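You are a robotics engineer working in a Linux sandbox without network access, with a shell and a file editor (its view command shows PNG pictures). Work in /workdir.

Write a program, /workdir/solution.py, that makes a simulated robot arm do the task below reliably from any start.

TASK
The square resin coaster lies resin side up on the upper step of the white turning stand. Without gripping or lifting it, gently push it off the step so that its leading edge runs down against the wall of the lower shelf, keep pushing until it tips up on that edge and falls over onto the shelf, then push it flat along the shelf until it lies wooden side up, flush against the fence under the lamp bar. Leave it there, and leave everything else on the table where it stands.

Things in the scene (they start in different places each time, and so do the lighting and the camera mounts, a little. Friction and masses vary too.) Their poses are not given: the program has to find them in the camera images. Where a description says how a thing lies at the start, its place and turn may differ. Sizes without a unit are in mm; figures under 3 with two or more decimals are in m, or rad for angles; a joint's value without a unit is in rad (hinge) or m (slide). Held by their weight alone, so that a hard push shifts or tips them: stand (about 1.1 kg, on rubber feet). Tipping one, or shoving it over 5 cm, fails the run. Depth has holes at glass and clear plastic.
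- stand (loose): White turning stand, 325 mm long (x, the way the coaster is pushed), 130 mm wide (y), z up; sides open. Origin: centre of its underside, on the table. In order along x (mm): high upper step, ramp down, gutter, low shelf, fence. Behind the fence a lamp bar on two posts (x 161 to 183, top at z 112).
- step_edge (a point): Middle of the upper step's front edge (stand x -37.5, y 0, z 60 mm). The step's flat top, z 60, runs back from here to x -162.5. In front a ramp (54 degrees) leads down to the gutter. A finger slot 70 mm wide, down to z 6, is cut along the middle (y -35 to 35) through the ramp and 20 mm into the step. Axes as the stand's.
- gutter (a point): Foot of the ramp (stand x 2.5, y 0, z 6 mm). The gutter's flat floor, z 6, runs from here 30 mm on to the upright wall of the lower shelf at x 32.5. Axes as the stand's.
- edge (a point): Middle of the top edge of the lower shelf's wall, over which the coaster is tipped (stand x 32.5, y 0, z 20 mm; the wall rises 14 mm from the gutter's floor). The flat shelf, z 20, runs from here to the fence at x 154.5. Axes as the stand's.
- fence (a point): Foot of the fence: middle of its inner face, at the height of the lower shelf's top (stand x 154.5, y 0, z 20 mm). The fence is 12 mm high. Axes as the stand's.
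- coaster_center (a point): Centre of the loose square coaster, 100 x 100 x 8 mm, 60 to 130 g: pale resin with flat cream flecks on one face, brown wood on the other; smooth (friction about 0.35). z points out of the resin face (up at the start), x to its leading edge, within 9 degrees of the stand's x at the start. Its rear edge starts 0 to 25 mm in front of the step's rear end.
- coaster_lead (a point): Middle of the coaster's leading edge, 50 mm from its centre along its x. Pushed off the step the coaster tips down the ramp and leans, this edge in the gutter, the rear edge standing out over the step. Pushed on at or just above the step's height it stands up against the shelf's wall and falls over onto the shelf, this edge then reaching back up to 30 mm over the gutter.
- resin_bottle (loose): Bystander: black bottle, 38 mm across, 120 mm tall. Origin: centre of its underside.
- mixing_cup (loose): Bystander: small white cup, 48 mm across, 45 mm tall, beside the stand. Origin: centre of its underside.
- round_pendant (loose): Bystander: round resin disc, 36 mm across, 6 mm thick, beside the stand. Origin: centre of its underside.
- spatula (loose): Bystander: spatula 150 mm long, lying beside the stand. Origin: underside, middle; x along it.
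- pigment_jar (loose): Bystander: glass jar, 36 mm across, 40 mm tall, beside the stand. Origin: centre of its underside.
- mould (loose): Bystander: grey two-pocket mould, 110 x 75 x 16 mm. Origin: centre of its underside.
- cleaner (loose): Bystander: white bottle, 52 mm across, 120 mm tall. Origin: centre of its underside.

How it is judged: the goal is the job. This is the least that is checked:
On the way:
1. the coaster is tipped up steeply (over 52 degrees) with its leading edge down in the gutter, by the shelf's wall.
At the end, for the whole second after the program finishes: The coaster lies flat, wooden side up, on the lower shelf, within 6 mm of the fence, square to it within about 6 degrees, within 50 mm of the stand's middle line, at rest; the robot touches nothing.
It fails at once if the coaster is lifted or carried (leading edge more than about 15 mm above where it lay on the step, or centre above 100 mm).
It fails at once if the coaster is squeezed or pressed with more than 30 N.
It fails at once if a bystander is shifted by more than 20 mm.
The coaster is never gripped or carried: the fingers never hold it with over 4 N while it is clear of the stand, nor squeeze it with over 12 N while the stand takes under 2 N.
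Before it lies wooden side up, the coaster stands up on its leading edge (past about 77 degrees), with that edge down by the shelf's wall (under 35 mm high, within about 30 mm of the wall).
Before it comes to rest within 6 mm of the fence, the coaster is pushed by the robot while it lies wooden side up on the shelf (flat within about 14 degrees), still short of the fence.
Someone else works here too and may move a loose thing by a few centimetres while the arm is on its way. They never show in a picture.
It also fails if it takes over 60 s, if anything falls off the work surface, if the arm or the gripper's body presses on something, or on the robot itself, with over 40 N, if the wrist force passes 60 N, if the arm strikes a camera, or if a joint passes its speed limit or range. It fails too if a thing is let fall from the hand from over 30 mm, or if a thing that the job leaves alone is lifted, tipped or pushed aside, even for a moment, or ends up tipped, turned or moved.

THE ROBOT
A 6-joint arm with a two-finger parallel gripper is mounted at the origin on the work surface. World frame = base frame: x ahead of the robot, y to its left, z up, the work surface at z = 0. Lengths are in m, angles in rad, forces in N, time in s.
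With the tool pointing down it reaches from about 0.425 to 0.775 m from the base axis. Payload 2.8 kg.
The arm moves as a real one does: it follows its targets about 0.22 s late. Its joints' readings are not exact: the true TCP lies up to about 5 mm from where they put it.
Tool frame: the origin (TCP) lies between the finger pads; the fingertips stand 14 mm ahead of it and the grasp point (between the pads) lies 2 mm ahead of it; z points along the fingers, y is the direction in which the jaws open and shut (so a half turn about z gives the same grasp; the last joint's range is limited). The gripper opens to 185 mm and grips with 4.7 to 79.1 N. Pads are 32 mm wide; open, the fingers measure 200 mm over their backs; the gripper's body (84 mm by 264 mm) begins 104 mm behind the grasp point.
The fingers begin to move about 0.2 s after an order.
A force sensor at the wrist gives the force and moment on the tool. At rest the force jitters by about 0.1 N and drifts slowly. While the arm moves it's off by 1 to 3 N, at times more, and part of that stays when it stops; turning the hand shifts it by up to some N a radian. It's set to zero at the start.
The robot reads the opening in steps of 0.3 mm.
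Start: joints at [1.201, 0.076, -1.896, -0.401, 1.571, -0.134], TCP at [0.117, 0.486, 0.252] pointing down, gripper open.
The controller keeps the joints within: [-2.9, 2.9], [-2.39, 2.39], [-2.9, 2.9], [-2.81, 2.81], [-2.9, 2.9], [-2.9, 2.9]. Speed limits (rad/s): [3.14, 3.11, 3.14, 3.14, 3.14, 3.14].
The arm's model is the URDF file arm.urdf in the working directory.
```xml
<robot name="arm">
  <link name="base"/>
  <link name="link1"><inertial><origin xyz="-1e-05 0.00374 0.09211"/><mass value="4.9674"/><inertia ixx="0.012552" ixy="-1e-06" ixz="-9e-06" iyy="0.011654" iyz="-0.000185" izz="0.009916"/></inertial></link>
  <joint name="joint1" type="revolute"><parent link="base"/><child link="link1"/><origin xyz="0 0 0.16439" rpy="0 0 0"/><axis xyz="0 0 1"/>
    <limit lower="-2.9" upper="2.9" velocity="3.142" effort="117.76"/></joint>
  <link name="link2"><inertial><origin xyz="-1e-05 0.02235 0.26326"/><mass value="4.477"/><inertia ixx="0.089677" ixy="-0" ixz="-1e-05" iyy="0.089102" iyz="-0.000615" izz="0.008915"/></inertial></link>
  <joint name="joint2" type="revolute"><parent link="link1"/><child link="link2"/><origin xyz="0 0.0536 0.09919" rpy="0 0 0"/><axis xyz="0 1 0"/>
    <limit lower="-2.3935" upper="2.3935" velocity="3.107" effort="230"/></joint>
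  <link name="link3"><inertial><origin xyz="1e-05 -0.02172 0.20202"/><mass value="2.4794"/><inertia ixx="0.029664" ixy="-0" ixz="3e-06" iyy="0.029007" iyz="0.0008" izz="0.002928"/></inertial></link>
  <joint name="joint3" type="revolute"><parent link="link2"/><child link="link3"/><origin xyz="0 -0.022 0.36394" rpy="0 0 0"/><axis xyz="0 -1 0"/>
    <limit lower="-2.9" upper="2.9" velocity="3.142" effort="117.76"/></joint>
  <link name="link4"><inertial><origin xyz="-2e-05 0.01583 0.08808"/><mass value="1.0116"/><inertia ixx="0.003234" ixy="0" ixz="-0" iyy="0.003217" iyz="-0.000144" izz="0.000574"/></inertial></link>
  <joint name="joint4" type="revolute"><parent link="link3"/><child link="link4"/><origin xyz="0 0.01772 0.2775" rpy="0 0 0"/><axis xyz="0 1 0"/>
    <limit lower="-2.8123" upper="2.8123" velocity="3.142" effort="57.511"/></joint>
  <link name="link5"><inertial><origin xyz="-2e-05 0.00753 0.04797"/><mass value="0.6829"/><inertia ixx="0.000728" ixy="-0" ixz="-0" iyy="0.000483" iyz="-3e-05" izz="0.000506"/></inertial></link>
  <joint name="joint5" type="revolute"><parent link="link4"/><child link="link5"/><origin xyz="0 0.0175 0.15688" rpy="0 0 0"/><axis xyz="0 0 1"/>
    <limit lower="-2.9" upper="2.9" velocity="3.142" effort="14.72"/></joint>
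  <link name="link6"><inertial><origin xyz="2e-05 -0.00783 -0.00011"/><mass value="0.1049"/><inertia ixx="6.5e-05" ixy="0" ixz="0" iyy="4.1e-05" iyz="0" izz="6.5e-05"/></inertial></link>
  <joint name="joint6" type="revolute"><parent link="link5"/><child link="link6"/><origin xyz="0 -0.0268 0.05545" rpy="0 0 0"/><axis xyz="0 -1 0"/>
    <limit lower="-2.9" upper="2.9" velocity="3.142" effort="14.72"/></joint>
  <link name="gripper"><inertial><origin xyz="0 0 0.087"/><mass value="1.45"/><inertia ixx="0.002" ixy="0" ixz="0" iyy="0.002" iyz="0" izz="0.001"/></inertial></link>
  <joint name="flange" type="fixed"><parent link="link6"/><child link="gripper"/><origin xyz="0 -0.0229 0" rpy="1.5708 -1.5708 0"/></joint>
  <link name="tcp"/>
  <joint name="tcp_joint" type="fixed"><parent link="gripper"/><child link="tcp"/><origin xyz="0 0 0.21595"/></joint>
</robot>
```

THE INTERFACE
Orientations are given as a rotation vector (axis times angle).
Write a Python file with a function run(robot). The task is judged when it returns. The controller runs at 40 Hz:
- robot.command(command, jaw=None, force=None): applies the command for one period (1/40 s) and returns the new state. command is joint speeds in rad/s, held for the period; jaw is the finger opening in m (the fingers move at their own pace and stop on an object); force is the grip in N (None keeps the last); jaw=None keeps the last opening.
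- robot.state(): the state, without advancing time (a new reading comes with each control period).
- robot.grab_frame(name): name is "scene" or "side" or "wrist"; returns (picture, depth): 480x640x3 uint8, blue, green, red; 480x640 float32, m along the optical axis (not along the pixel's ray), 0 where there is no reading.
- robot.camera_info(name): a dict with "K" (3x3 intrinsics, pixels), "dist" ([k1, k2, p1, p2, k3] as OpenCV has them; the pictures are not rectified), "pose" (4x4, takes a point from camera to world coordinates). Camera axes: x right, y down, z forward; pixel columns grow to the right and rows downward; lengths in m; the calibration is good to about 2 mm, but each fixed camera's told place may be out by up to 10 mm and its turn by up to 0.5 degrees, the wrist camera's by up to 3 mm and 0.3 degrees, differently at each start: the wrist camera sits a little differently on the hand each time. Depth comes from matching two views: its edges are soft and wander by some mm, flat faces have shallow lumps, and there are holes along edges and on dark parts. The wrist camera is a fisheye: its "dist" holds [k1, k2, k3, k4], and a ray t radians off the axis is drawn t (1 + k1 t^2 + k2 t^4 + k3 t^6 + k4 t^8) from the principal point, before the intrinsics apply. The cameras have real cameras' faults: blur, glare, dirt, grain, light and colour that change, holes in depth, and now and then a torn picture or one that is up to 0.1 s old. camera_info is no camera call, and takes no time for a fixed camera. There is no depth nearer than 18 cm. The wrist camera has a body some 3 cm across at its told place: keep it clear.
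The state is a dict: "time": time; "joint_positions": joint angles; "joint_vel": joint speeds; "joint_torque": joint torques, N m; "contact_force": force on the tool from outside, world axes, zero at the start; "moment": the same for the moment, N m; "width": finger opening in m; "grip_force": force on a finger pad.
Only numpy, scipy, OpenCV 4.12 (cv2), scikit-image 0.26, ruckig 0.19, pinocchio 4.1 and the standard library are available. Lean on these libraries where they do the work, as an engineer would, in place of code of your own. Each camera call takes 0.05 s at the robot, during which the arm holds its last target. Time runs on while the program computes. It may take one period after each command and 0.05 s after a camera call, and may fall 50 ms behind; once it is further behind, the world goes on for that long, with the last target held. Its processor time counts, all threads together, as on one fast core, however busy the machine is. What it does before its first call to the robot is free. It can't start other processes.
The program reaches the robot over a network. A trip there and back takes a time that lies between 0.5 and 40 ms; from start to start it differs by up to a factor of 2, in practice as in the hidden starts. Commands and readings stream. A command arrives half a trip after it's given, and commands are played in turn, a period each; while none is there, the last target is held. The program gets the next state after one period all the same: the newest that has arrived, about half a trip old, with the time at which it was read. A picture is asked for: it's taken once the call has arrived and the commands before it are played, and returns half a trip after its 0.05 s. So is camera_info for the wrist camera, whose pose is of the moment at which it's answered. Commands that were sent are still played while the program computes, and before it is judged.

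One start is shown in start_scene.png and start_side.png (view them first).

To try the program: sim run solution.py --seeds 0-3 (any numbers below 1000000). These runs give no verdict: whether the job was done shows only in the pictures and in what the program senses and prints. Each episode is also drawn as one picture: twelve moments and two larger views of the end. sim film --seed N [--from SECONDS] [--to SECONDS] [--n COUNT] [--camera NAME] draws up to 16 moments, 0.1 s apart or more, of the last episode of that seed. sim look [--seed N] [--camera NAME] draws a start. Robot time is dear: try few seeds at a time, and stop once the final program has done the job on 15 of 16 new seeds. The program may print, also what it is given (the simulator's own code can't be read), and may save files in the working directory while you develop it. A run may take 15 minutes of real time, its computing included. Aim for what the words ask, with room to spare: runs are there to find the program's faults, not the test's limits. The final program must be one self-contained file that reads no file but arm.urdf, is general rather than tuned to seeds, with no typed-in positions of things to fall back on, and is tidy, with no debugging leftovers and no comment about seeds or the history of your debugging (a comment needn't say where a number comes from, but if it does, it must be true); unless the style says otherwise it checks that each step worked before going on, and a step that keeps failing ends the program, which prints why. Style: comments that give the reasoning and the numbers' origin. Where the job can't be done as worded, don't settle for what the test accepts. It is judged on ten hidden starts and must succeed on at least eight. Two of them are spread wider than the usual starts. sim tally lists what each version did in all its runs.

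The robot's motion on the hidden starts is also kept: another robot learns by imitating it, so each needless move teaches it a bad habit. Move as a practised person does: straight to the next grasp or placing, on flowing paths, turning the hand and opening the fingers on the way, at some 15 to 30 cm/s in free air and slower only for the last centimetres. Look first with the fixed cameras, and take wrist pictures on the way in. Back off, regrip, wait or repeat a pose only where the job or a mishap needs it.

View /workdir/start_scene.png

View /workdir/start_side.png

```bash
cd /workdir; ls -la; cat arm.urdf | head -80; sim --help; sim tally; nproc; python -c "import mujoco"; pip list 2>/dev/null
```

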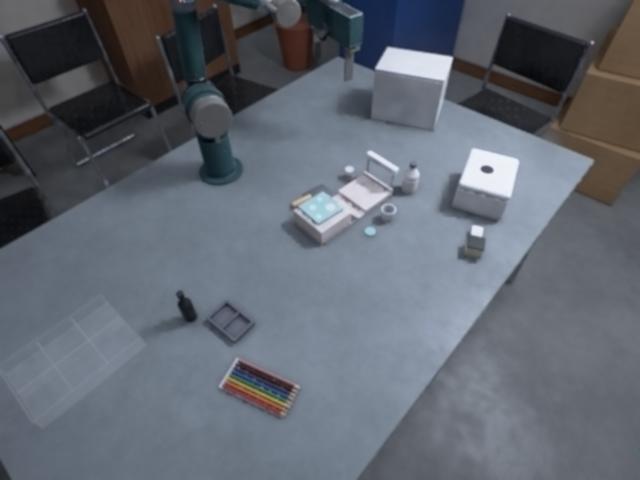

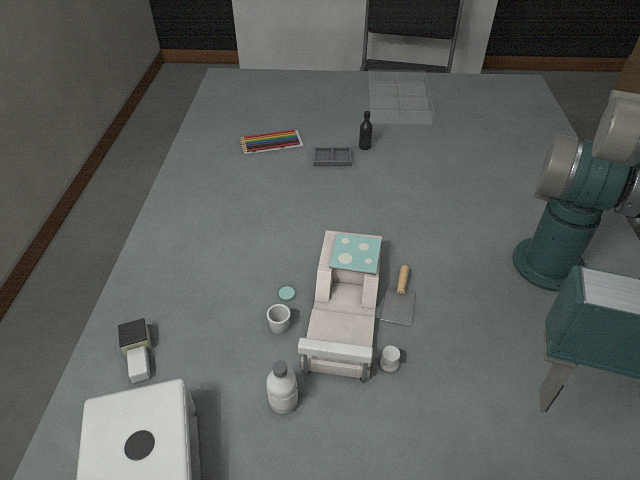

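```text
total 816
drwxr-xr-x  3 agent agent   4096 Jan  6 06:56 .
drwxr-xr-x 23 root  root    4096 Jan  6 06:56 ..
-rw-r--r--  1 agent agent   3038 Jan  1  1970 arm.urdf
drwxr-xr-x  2 agent agent   4096 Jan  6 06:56 pics
-rw-r--r--  1 agent agent 293927 Jan  1  1970 start_scene.png
-rw-r--r--  1 agent agent 522165 Jan  1  1970 start_side.png
<robot name="arm">
  <link name="base"/>
  <link name="link1"><inertial><origin xyz="-1e-05 0.00374 0.09211"/><mass value="4.9674"/><inertia ixx="0.012552" ixy="-1e-06" ixz="-9e-06" iyy="0.011654" iyz="-0.000185" izz="0.009916"/></inertial></link>
  <joint name="joint1" type="revolute"><parent link="base"/><child link="link1"/><origin xyz="0 0 0.16439" rpy="0 0 0"/><axis xyz="0 0 1"/>
    <limit lower="-2.9" upper="2.9" velocity="3.142" effort="117.76"/></joint>
  <link name="link2"><inertial><origin xyz="-1e-05 0.02235 0.26326"/><mass value="4.477"/><inertia ixx="0.089677" ixy="-0" ixz="-1e-05" iyy="0.089102" iyz="-0.000615" izz="0.008915"/></inertial></link>
  <joint name="joint2" type="revolute"><parent link="link1"/><child link="link2"/><origin xyz="0 0.0536 0.09919" rpy="0 0 0"/><axis xyz="0 1 0"/>
    <limit lower="-2.3935" upper="2.3935" velocity="3.107" effort="230"/></joint>
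  <link name="link3"><inertial><origin xyz="1e-05 -0.02172 0.20202"/><mass value="2.4794"/><inertia ixx="0.029664" ixy="-0" ixz="3e-06" iyy="0.029007" iyz="0.0008" izz="0.002928"/></inertial></link>
  <joint name="joint3" type="revolute"><parent link="link2"/><child link="link3"/><origin xyz="0 -0.022 0.36394" rpy="0 0 0"/><axis xyz="0 -1 0"/>
    <limit lower="-2.9" upper="2.9" velocity="3.142" effort="117.76"/></joint>
  <link name="link4"><inertial><origin xyz="-2e-05 0.01583 0.08808"/><mass value="1.0116"/><inertia ixx="0.003234" ixy="0" ixz="-0" iyy="0.003217" iyz="-0.000144" izz="0.000574"/></inertial></link>
  <joint name="joint4" type="revolute"><parent link="link3"/><child link="link4"/><origin xyz="0 0.01772 0.2775" rpy="0 0 0"/><axis xyz="0 1 0"/>
    <limit lower="-2.8123" upper="2.8123" velocity="3.142" effort="57.511"/></joint>
  <link name="link5"><inertial><origin xyz="-2e-05 0.00753 0.04797"/><mass value="0.6829"/><inertia ixx="0.000728" ixy="-0" ixz="-0" iyy="0.000483" iyz="-3e-05" izz="0.000506"/></inertial></link>
  <joint name="joint5" type="revolute"><parent link="link4"/><child link="link5"/><origin xyz="0 0.0175 0.15688" rpy="0 0 0"/><axis xyz="0 0 1"/>
    <limit lower="-2.9" upper="2.9" velocity="3.142" effort="14.72"/></joint>
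  <link name="link6"><inertial><origin xyz="2e-05 -0.00783 -0.00011"/><mass value="0.1049"/><inertia ixx="6.5e-05" ixy="0" ixz="0" iyy="4.1e-05" iyz="0" izz="6.5e-05"/></inertial></link>
  <joint name="joint6" type="revolute"><parent link="link5"/><child link="link6"/><origin xyz="0 -0.0268 0.05545" rpy="0 0 0"/><axis xyz="0 -1 0"/>
    <limit lower="-2.9" upper="2.9" velocity="3.142" effort="14.72"/></joint>
  <link name="gripper"><inertial><origin xyz="0 0 0.087"/><mass value="1.45"/><inertia ixx="0.002" ixy="0" ixz="0" iyy="0.002" iyz="0" izz="0.001"/></inertial></link>
  <joint name="flange" type="fixed"><parent link="link6"/><child link="gripper"/><origin xyz="0 -0.0229 0" rpy="1.5708 -1.5708 0"/></joint>
  <link name="tcp"/>
  <joint name="tcp_joint" type="fixed"><parent link="gripper"/><child link="tcp"/><origin xyz="0 0 0.21595"/></joint>
</robot>usage: sim [-h] {run,look,film,tally} ...

positional arguments:
  {run,look,film,tally}

options:
  -h, --help            show this help message and exit
no runs yet
4
```

```bash
cd /workdir; for c in run look film tally; do sim $c --help; done; ls pics; which python python3; python3 -c "import cv2, scipy, pinocchio, ruckig, skimage; print('ok')"; python3 -c "import matplotlib"; for s in 1 2 3 4 5 6; do sim look --seed $s; done
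```

```text
usage: sim run [-h] [--seeds SEEDS] [--film] program

positional arguments:
  program

options:
  -h, --help     show this help message and exit
  --seeds SEEDS
  --film
usage: sim look [-h] [--seed SEED] [--camera CAMERA]

options:
  -h, --help       show this help message and exit
  --seed SEED
  --camera CAMERA
usage: sim film [-h] [--seed SEED] [--from START] [--to STOP] [--n N]
                [--camera CAMERA]

options:
  -h, --help       show this help message and exit
  --seed SEED
  --from START
  --to STOP
  --n N
  --camera CAMERA
usage: sim tally [-h] [program]

positional arguments:
  program

options:
  -h, --help  show this help message and exit
/bin/python
/bin/python3
ok
picture: /workdir/pics/look_1.png
picture: /workdir/pics/look_2.png
picture: /workdir/pics/look_3.png
picture: /workdir/pics/look_4.png
picture: /workdir/pics/look_5.png
picture: /workdir/pics/look_6.png
Traceback (most recent call last):
  File "<string>", line 1, in <module>
    import matplotlib
ModuleNotFoundError: No module named 'matplotlib'
```

View /workdir/pics/look_1.png

View /workdir/pics/look_2.png

View /workdir/pics/look_3.png

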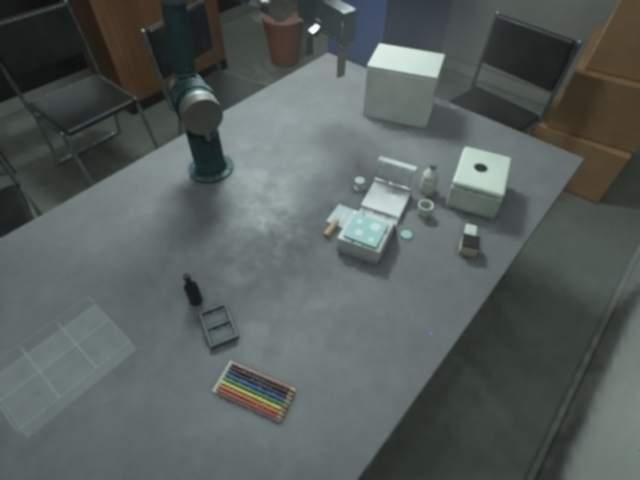

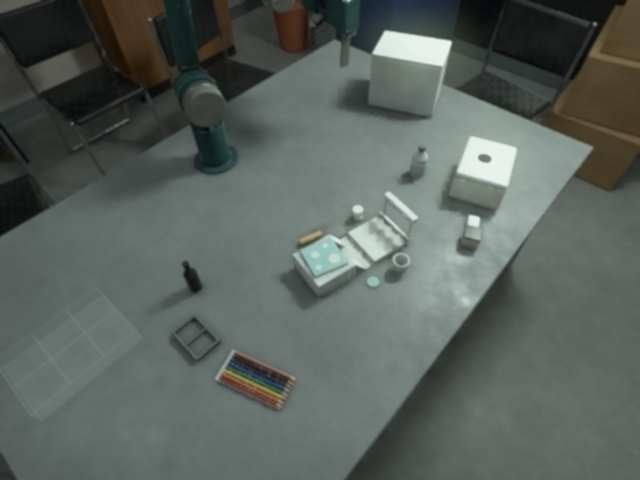

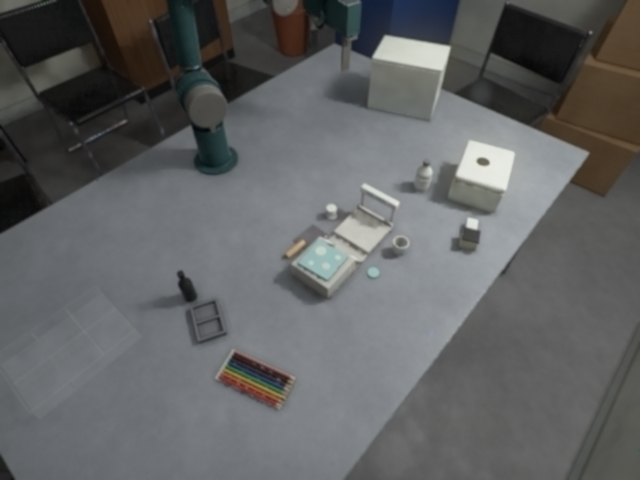

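```bash
cd /workdir; mkdir -p dev data; cat > dev/cap.py <<'E'
import pickle, glob, numpy as np
def run(robot):
    d={'state':robot.state()}
    for n in ('scene','side','wrist'):
        d[n]=(robot.grab_frame(n),robot.camera_info(n))
        print(n,d[n][1], robot.state()['time'])
    for i in range(30): s=robot.command(np.zeros(6),jaw=0.0)
    d['state2']=s
    d['wrist2']=(robot.grab_frame('wrist'),robot.camera_info('wrist'))
    print(s)
    k=len(glob.glob('/workdir/data/cap_*'))
    pickle.dump(d,open(f'data/cap_{k}.pkl','wb'))
E
sim run dev/cap.py --seeds 0-0; ls data pics
```

```text
seed 0: ran (2.25 s)
  peaks (forces smoothed over 0.04 s; joint_speed as a share of its limit): {'wrist_N': 0.02, 'joint_speed': 0.0}
  printed:
    scene {'K': array([[427.70666667,   0.        , 319.5       ],
           [  0.        , 427.70666667, 239.5       ],
           [  0.        ,   0.        ,   1.        ]]), 'dist': array([-0.05,  0.06,  0.  ,  0.  ,  0.  ]), 'pose': array([[ 0.74949295,  0.51810855, -0.41209689,  1.06026512],
           [ 0.66201022, -0.58499929,  0.4685278 , -0.63104107],
           [ 0.00167187, -0.62397064, -0.781446  ,  1.04379263],
           [ 0.        ,  0.        ,  0.        ,  1.        ]])} 0.05
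    side {'K': array([[489.59,   0.  , 316.41],
           [  0.  , 489.59, 217.19],
           [  0.  ,   0.  ,   1.  ]]), 'dist': array([0., 0., 0., 0., 0.]), 'pose': array([[-0.99319604, -0.09040937,  0.07340142,  0.47623746],
           [-0.11502997,  0.66335531, -0.73941047,  0.78548321],
           [ 0.01815841, -0.74282292, -0.66924165,  0.82671971],
           [ 0.        ,  0.        ,  0.        ,  1.        ]])} 0.1
    wrist {'K': array([[178.84      ,   0.        , 320.27333333],
           [  0.        , 178.84      , 239.62      ],
           [  0.        ,   0.        ,   1.        ]]), 'dist': array([ 0.07235, -0.02833,  0.00294, -0.00041]), 'pose': array([[ 9.72333360e-01, -2.27319335e-01, -5.37936546e-02,
             1.15846403e-01],
           [-2.33597363e-01, -9.45873828e-01, -2.25288645e-01,
             5.63063333e-01],
           [ 3.30454876e-04,  2.31621721e-01, -9.72805874e-01,
             4.47442996e-01],
           [ 0.00000000e+00,  0.00000000e+00,  0.00000000e+00,
             1.00000000e+00]])} 0.15
    {'time': 0.9, 'joint_positions': array([ 1.20099548,  0.07675528, -1.89645956, -0.40047883,  1.57079953,
           -0.13400126]), 'joint_vel': array([-0.00040395, -0.00075143, -0.00062287,  0.00111091, -0.00053288,
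            0.00068094]), 'joint_torque': array([ 3.58620959e-03, -2.05736653e+01,  1.80871806e+01, -5.41043760e+00,
           -9.55274443e-03, -6.95611537e-05]), 'contact_force': array([0.01922084, 0.0310186 , 0.13032879]), 'moment': array([0.00626449, 0.00480633, 0.00031856]), 'grip_force': 0.0, 'width': 0.08938499999999999}
seed 0 drawn, picture: /workdir/pics/film_1_0.png
1 run
data:
cap_0.pkl

pics:
film_1_0.png
look_1.png
look_2.png
look_3.png
look_4.png
look_5.png
look_6.png
```

```bash
cd /workdir; cat > dev/v.py <<'E'
import pickle,cv2,numpy as np,sys
d=pickle.load(open('data/cap_0.pkl','rb'))
rows=[]
for n in ('scene','side','wrist','wrist2'):
    (im,dp),ci=d[n]
    c=cv2.applyColorMap(np.clip(dp/(2 if n[0]=='s' else .7)*255,0,255).astype(np.uint8),cv2.COLORMAP_TURBO);c[dp==0]=0
    rows.append(np.hstack([im,c]))
cv2.imwrite('pics/a.png',np.vstack(rows[:2]));cv2.imwrite('pics/b.png',np.vstack(rows[2:]))
import pinocchio as pin
m=pin.buildModelFromUrdf('arm.urdf');da=m.createData();pin.framesForwardKinematics(m,da,d['state']['joint_positions'])
T=da.oMf[m.getFrameId('tcp')].homogeneous;np.set_printoptions(precision=4,suppress=True);print(T);print(np.linalg.inv(T)@d['wrist'][1]['pose'])
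E
python dev/v.py
```

View /workdir/pics/a.png

View /workdir/pics/b.png

View /workdir/pics/film_1_0.png

```text
[[ 0.2336  0.9723 -0.0007  0.1166]
 [ 0.9723 -0.2336 -0.0018  0.4857]
 [-0.0019 -0.0003 -1.      0.2517]
 [ 0.      0.      0.      1.    ]]
[[ 0.     -0.9732 -0.2298  0.0746]
 [ 1.     -0.0001  0.0006 -0.0189]
 [-0.0006 -0.2298  0.9732 -0.1959]
 [ 0.      0.      0.      1.    ]]
```

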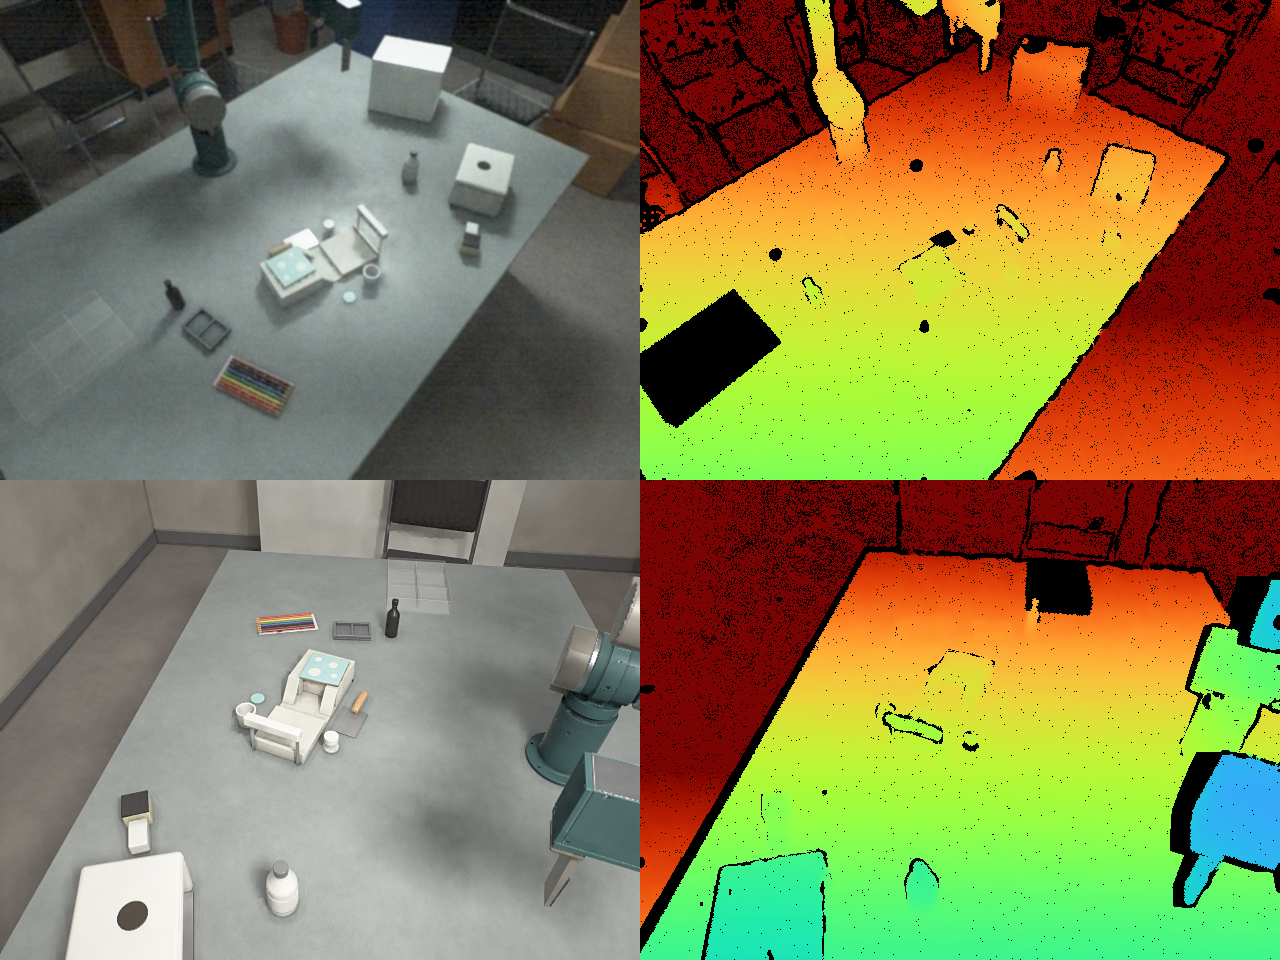

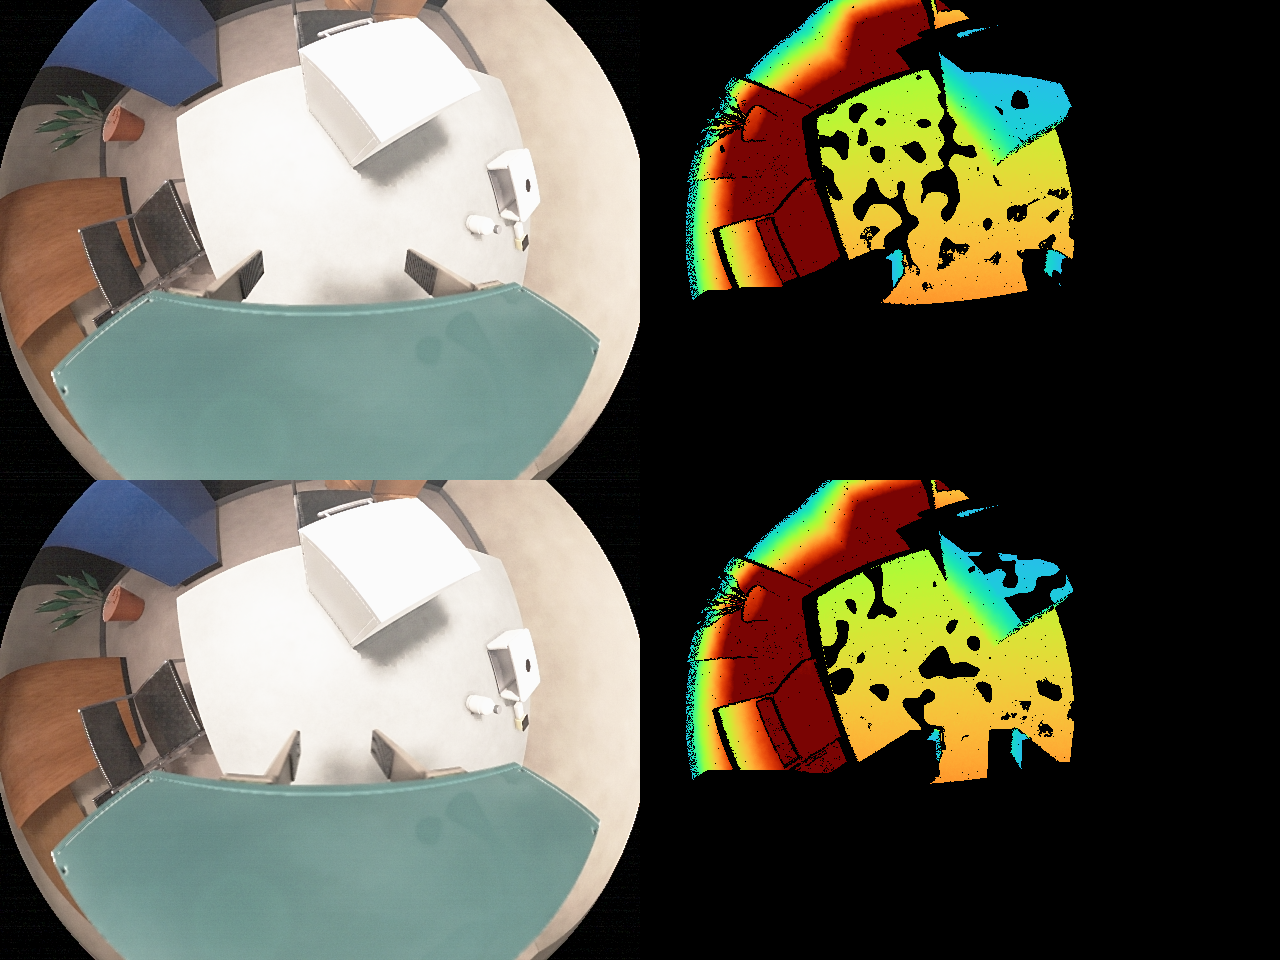

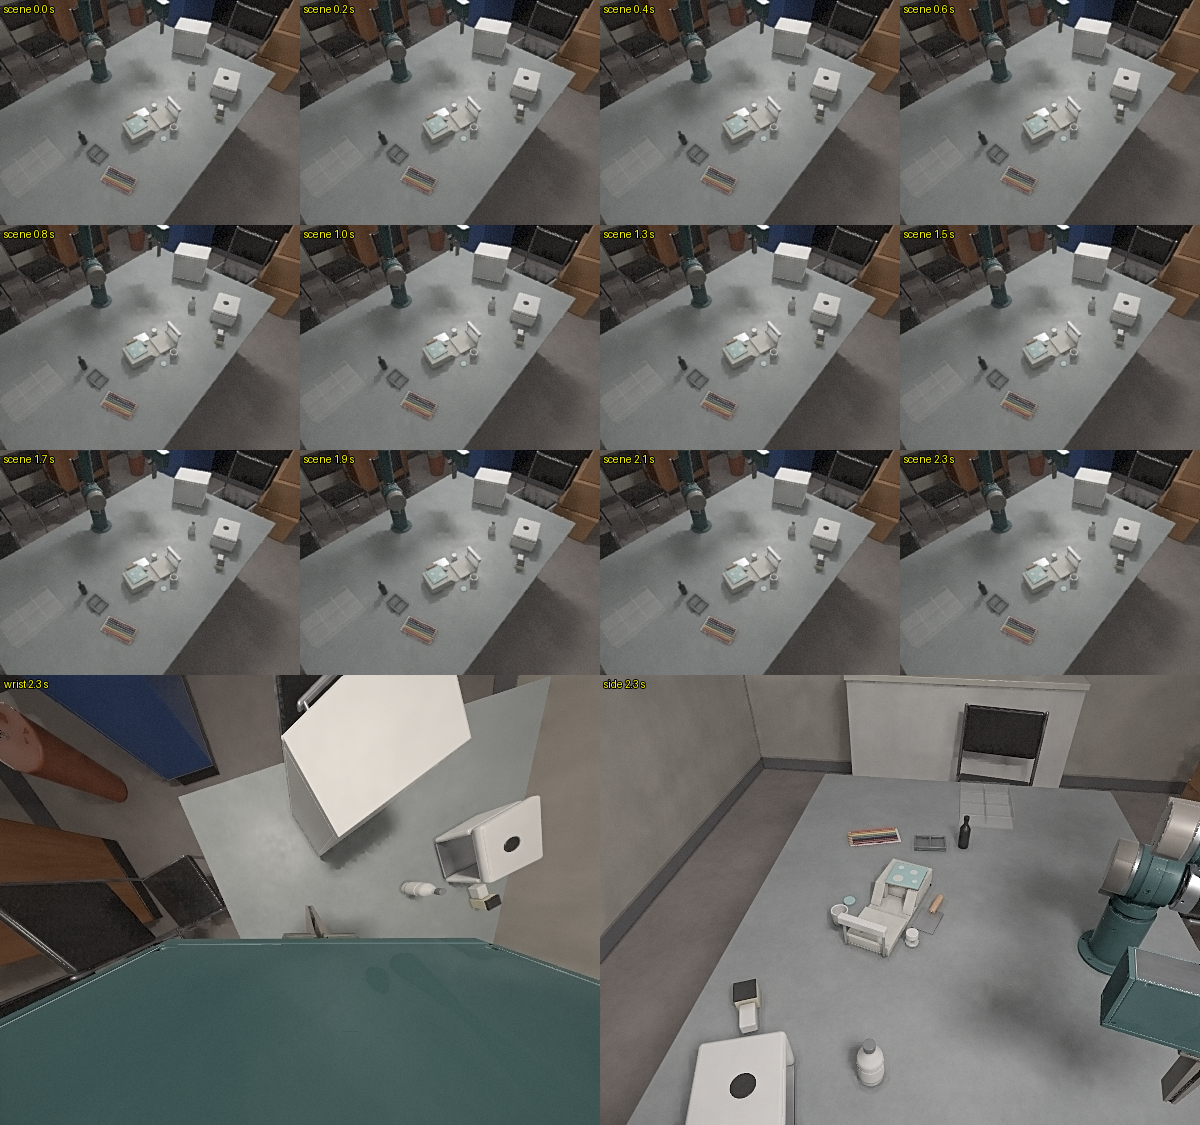

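```bash
cd /workdir; cat > dev/hm.py <<'E'
import pickle,cv2,numpy as np,sys
def cloud(fr,ci):
    im,dp=fr
    uv=np.stack(np.meshgrid(np.arange(640.),np.arange(480.)),-1).reshape(-1,1,2)
    f=cv2.fisheye.undistortPoints if len(ci['dist'])==4 else cv2.undistortPoints
    r=f(uv,ci['K'],ci['dist']).reshape(-1,2)
    p=np.c_[r,np.ones(len(r))]*dp.reshape(-1,1)
    ok=dp.ravel()>0
    return p[ok]@ci['pose'][:3,:3].T+ci['pose'][:3,3],im.reshape(-1,3)[ok]
if __name__=='__main__':
  d=pickle.load(open('data/cap_0.pkl','rb'))
  o=[]
  for n in('scene','side'):
    P,C=cloud(*d[n])
    im=np.zeros((700,600,3),np.uint8)
    k=(P[:,0]>.25)&(P[:,0]<.85)&(abs(P[:,1])<.35);P=P[k]
    print(n,np.percentile(P[:,2],[5,25,50,75]))
    col=cv2.applyColorMap(np.clip((P[:,2]+.02)/.14*255,0,255).astype(np.uint8),cv2.COLORMAP_TURBO)[:,0]
    for i in np.argsort(P[:,2]): cv2.circle(im,(int((P[i,0]-.25)*1000),int((.35-P[i,1])*1000)),1,col[i].tolist(),-1)
    o.append(im)
  o.append(cv2.resize(d['side'][0][0][155:295,235:375],(700,700),interpolation=cv2.INTER_CUBIC))
  cv2.imwrite('pics/a.png',np.hstack(o))
E
python dev/hm.py
```

View /workdir/pics/a.png

```text
scene [0.00605691 0.00992822 0.01293213 0.01689772]
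side [-0.01017448 -0.00689685 -0.00461969 -0.00207893]
```

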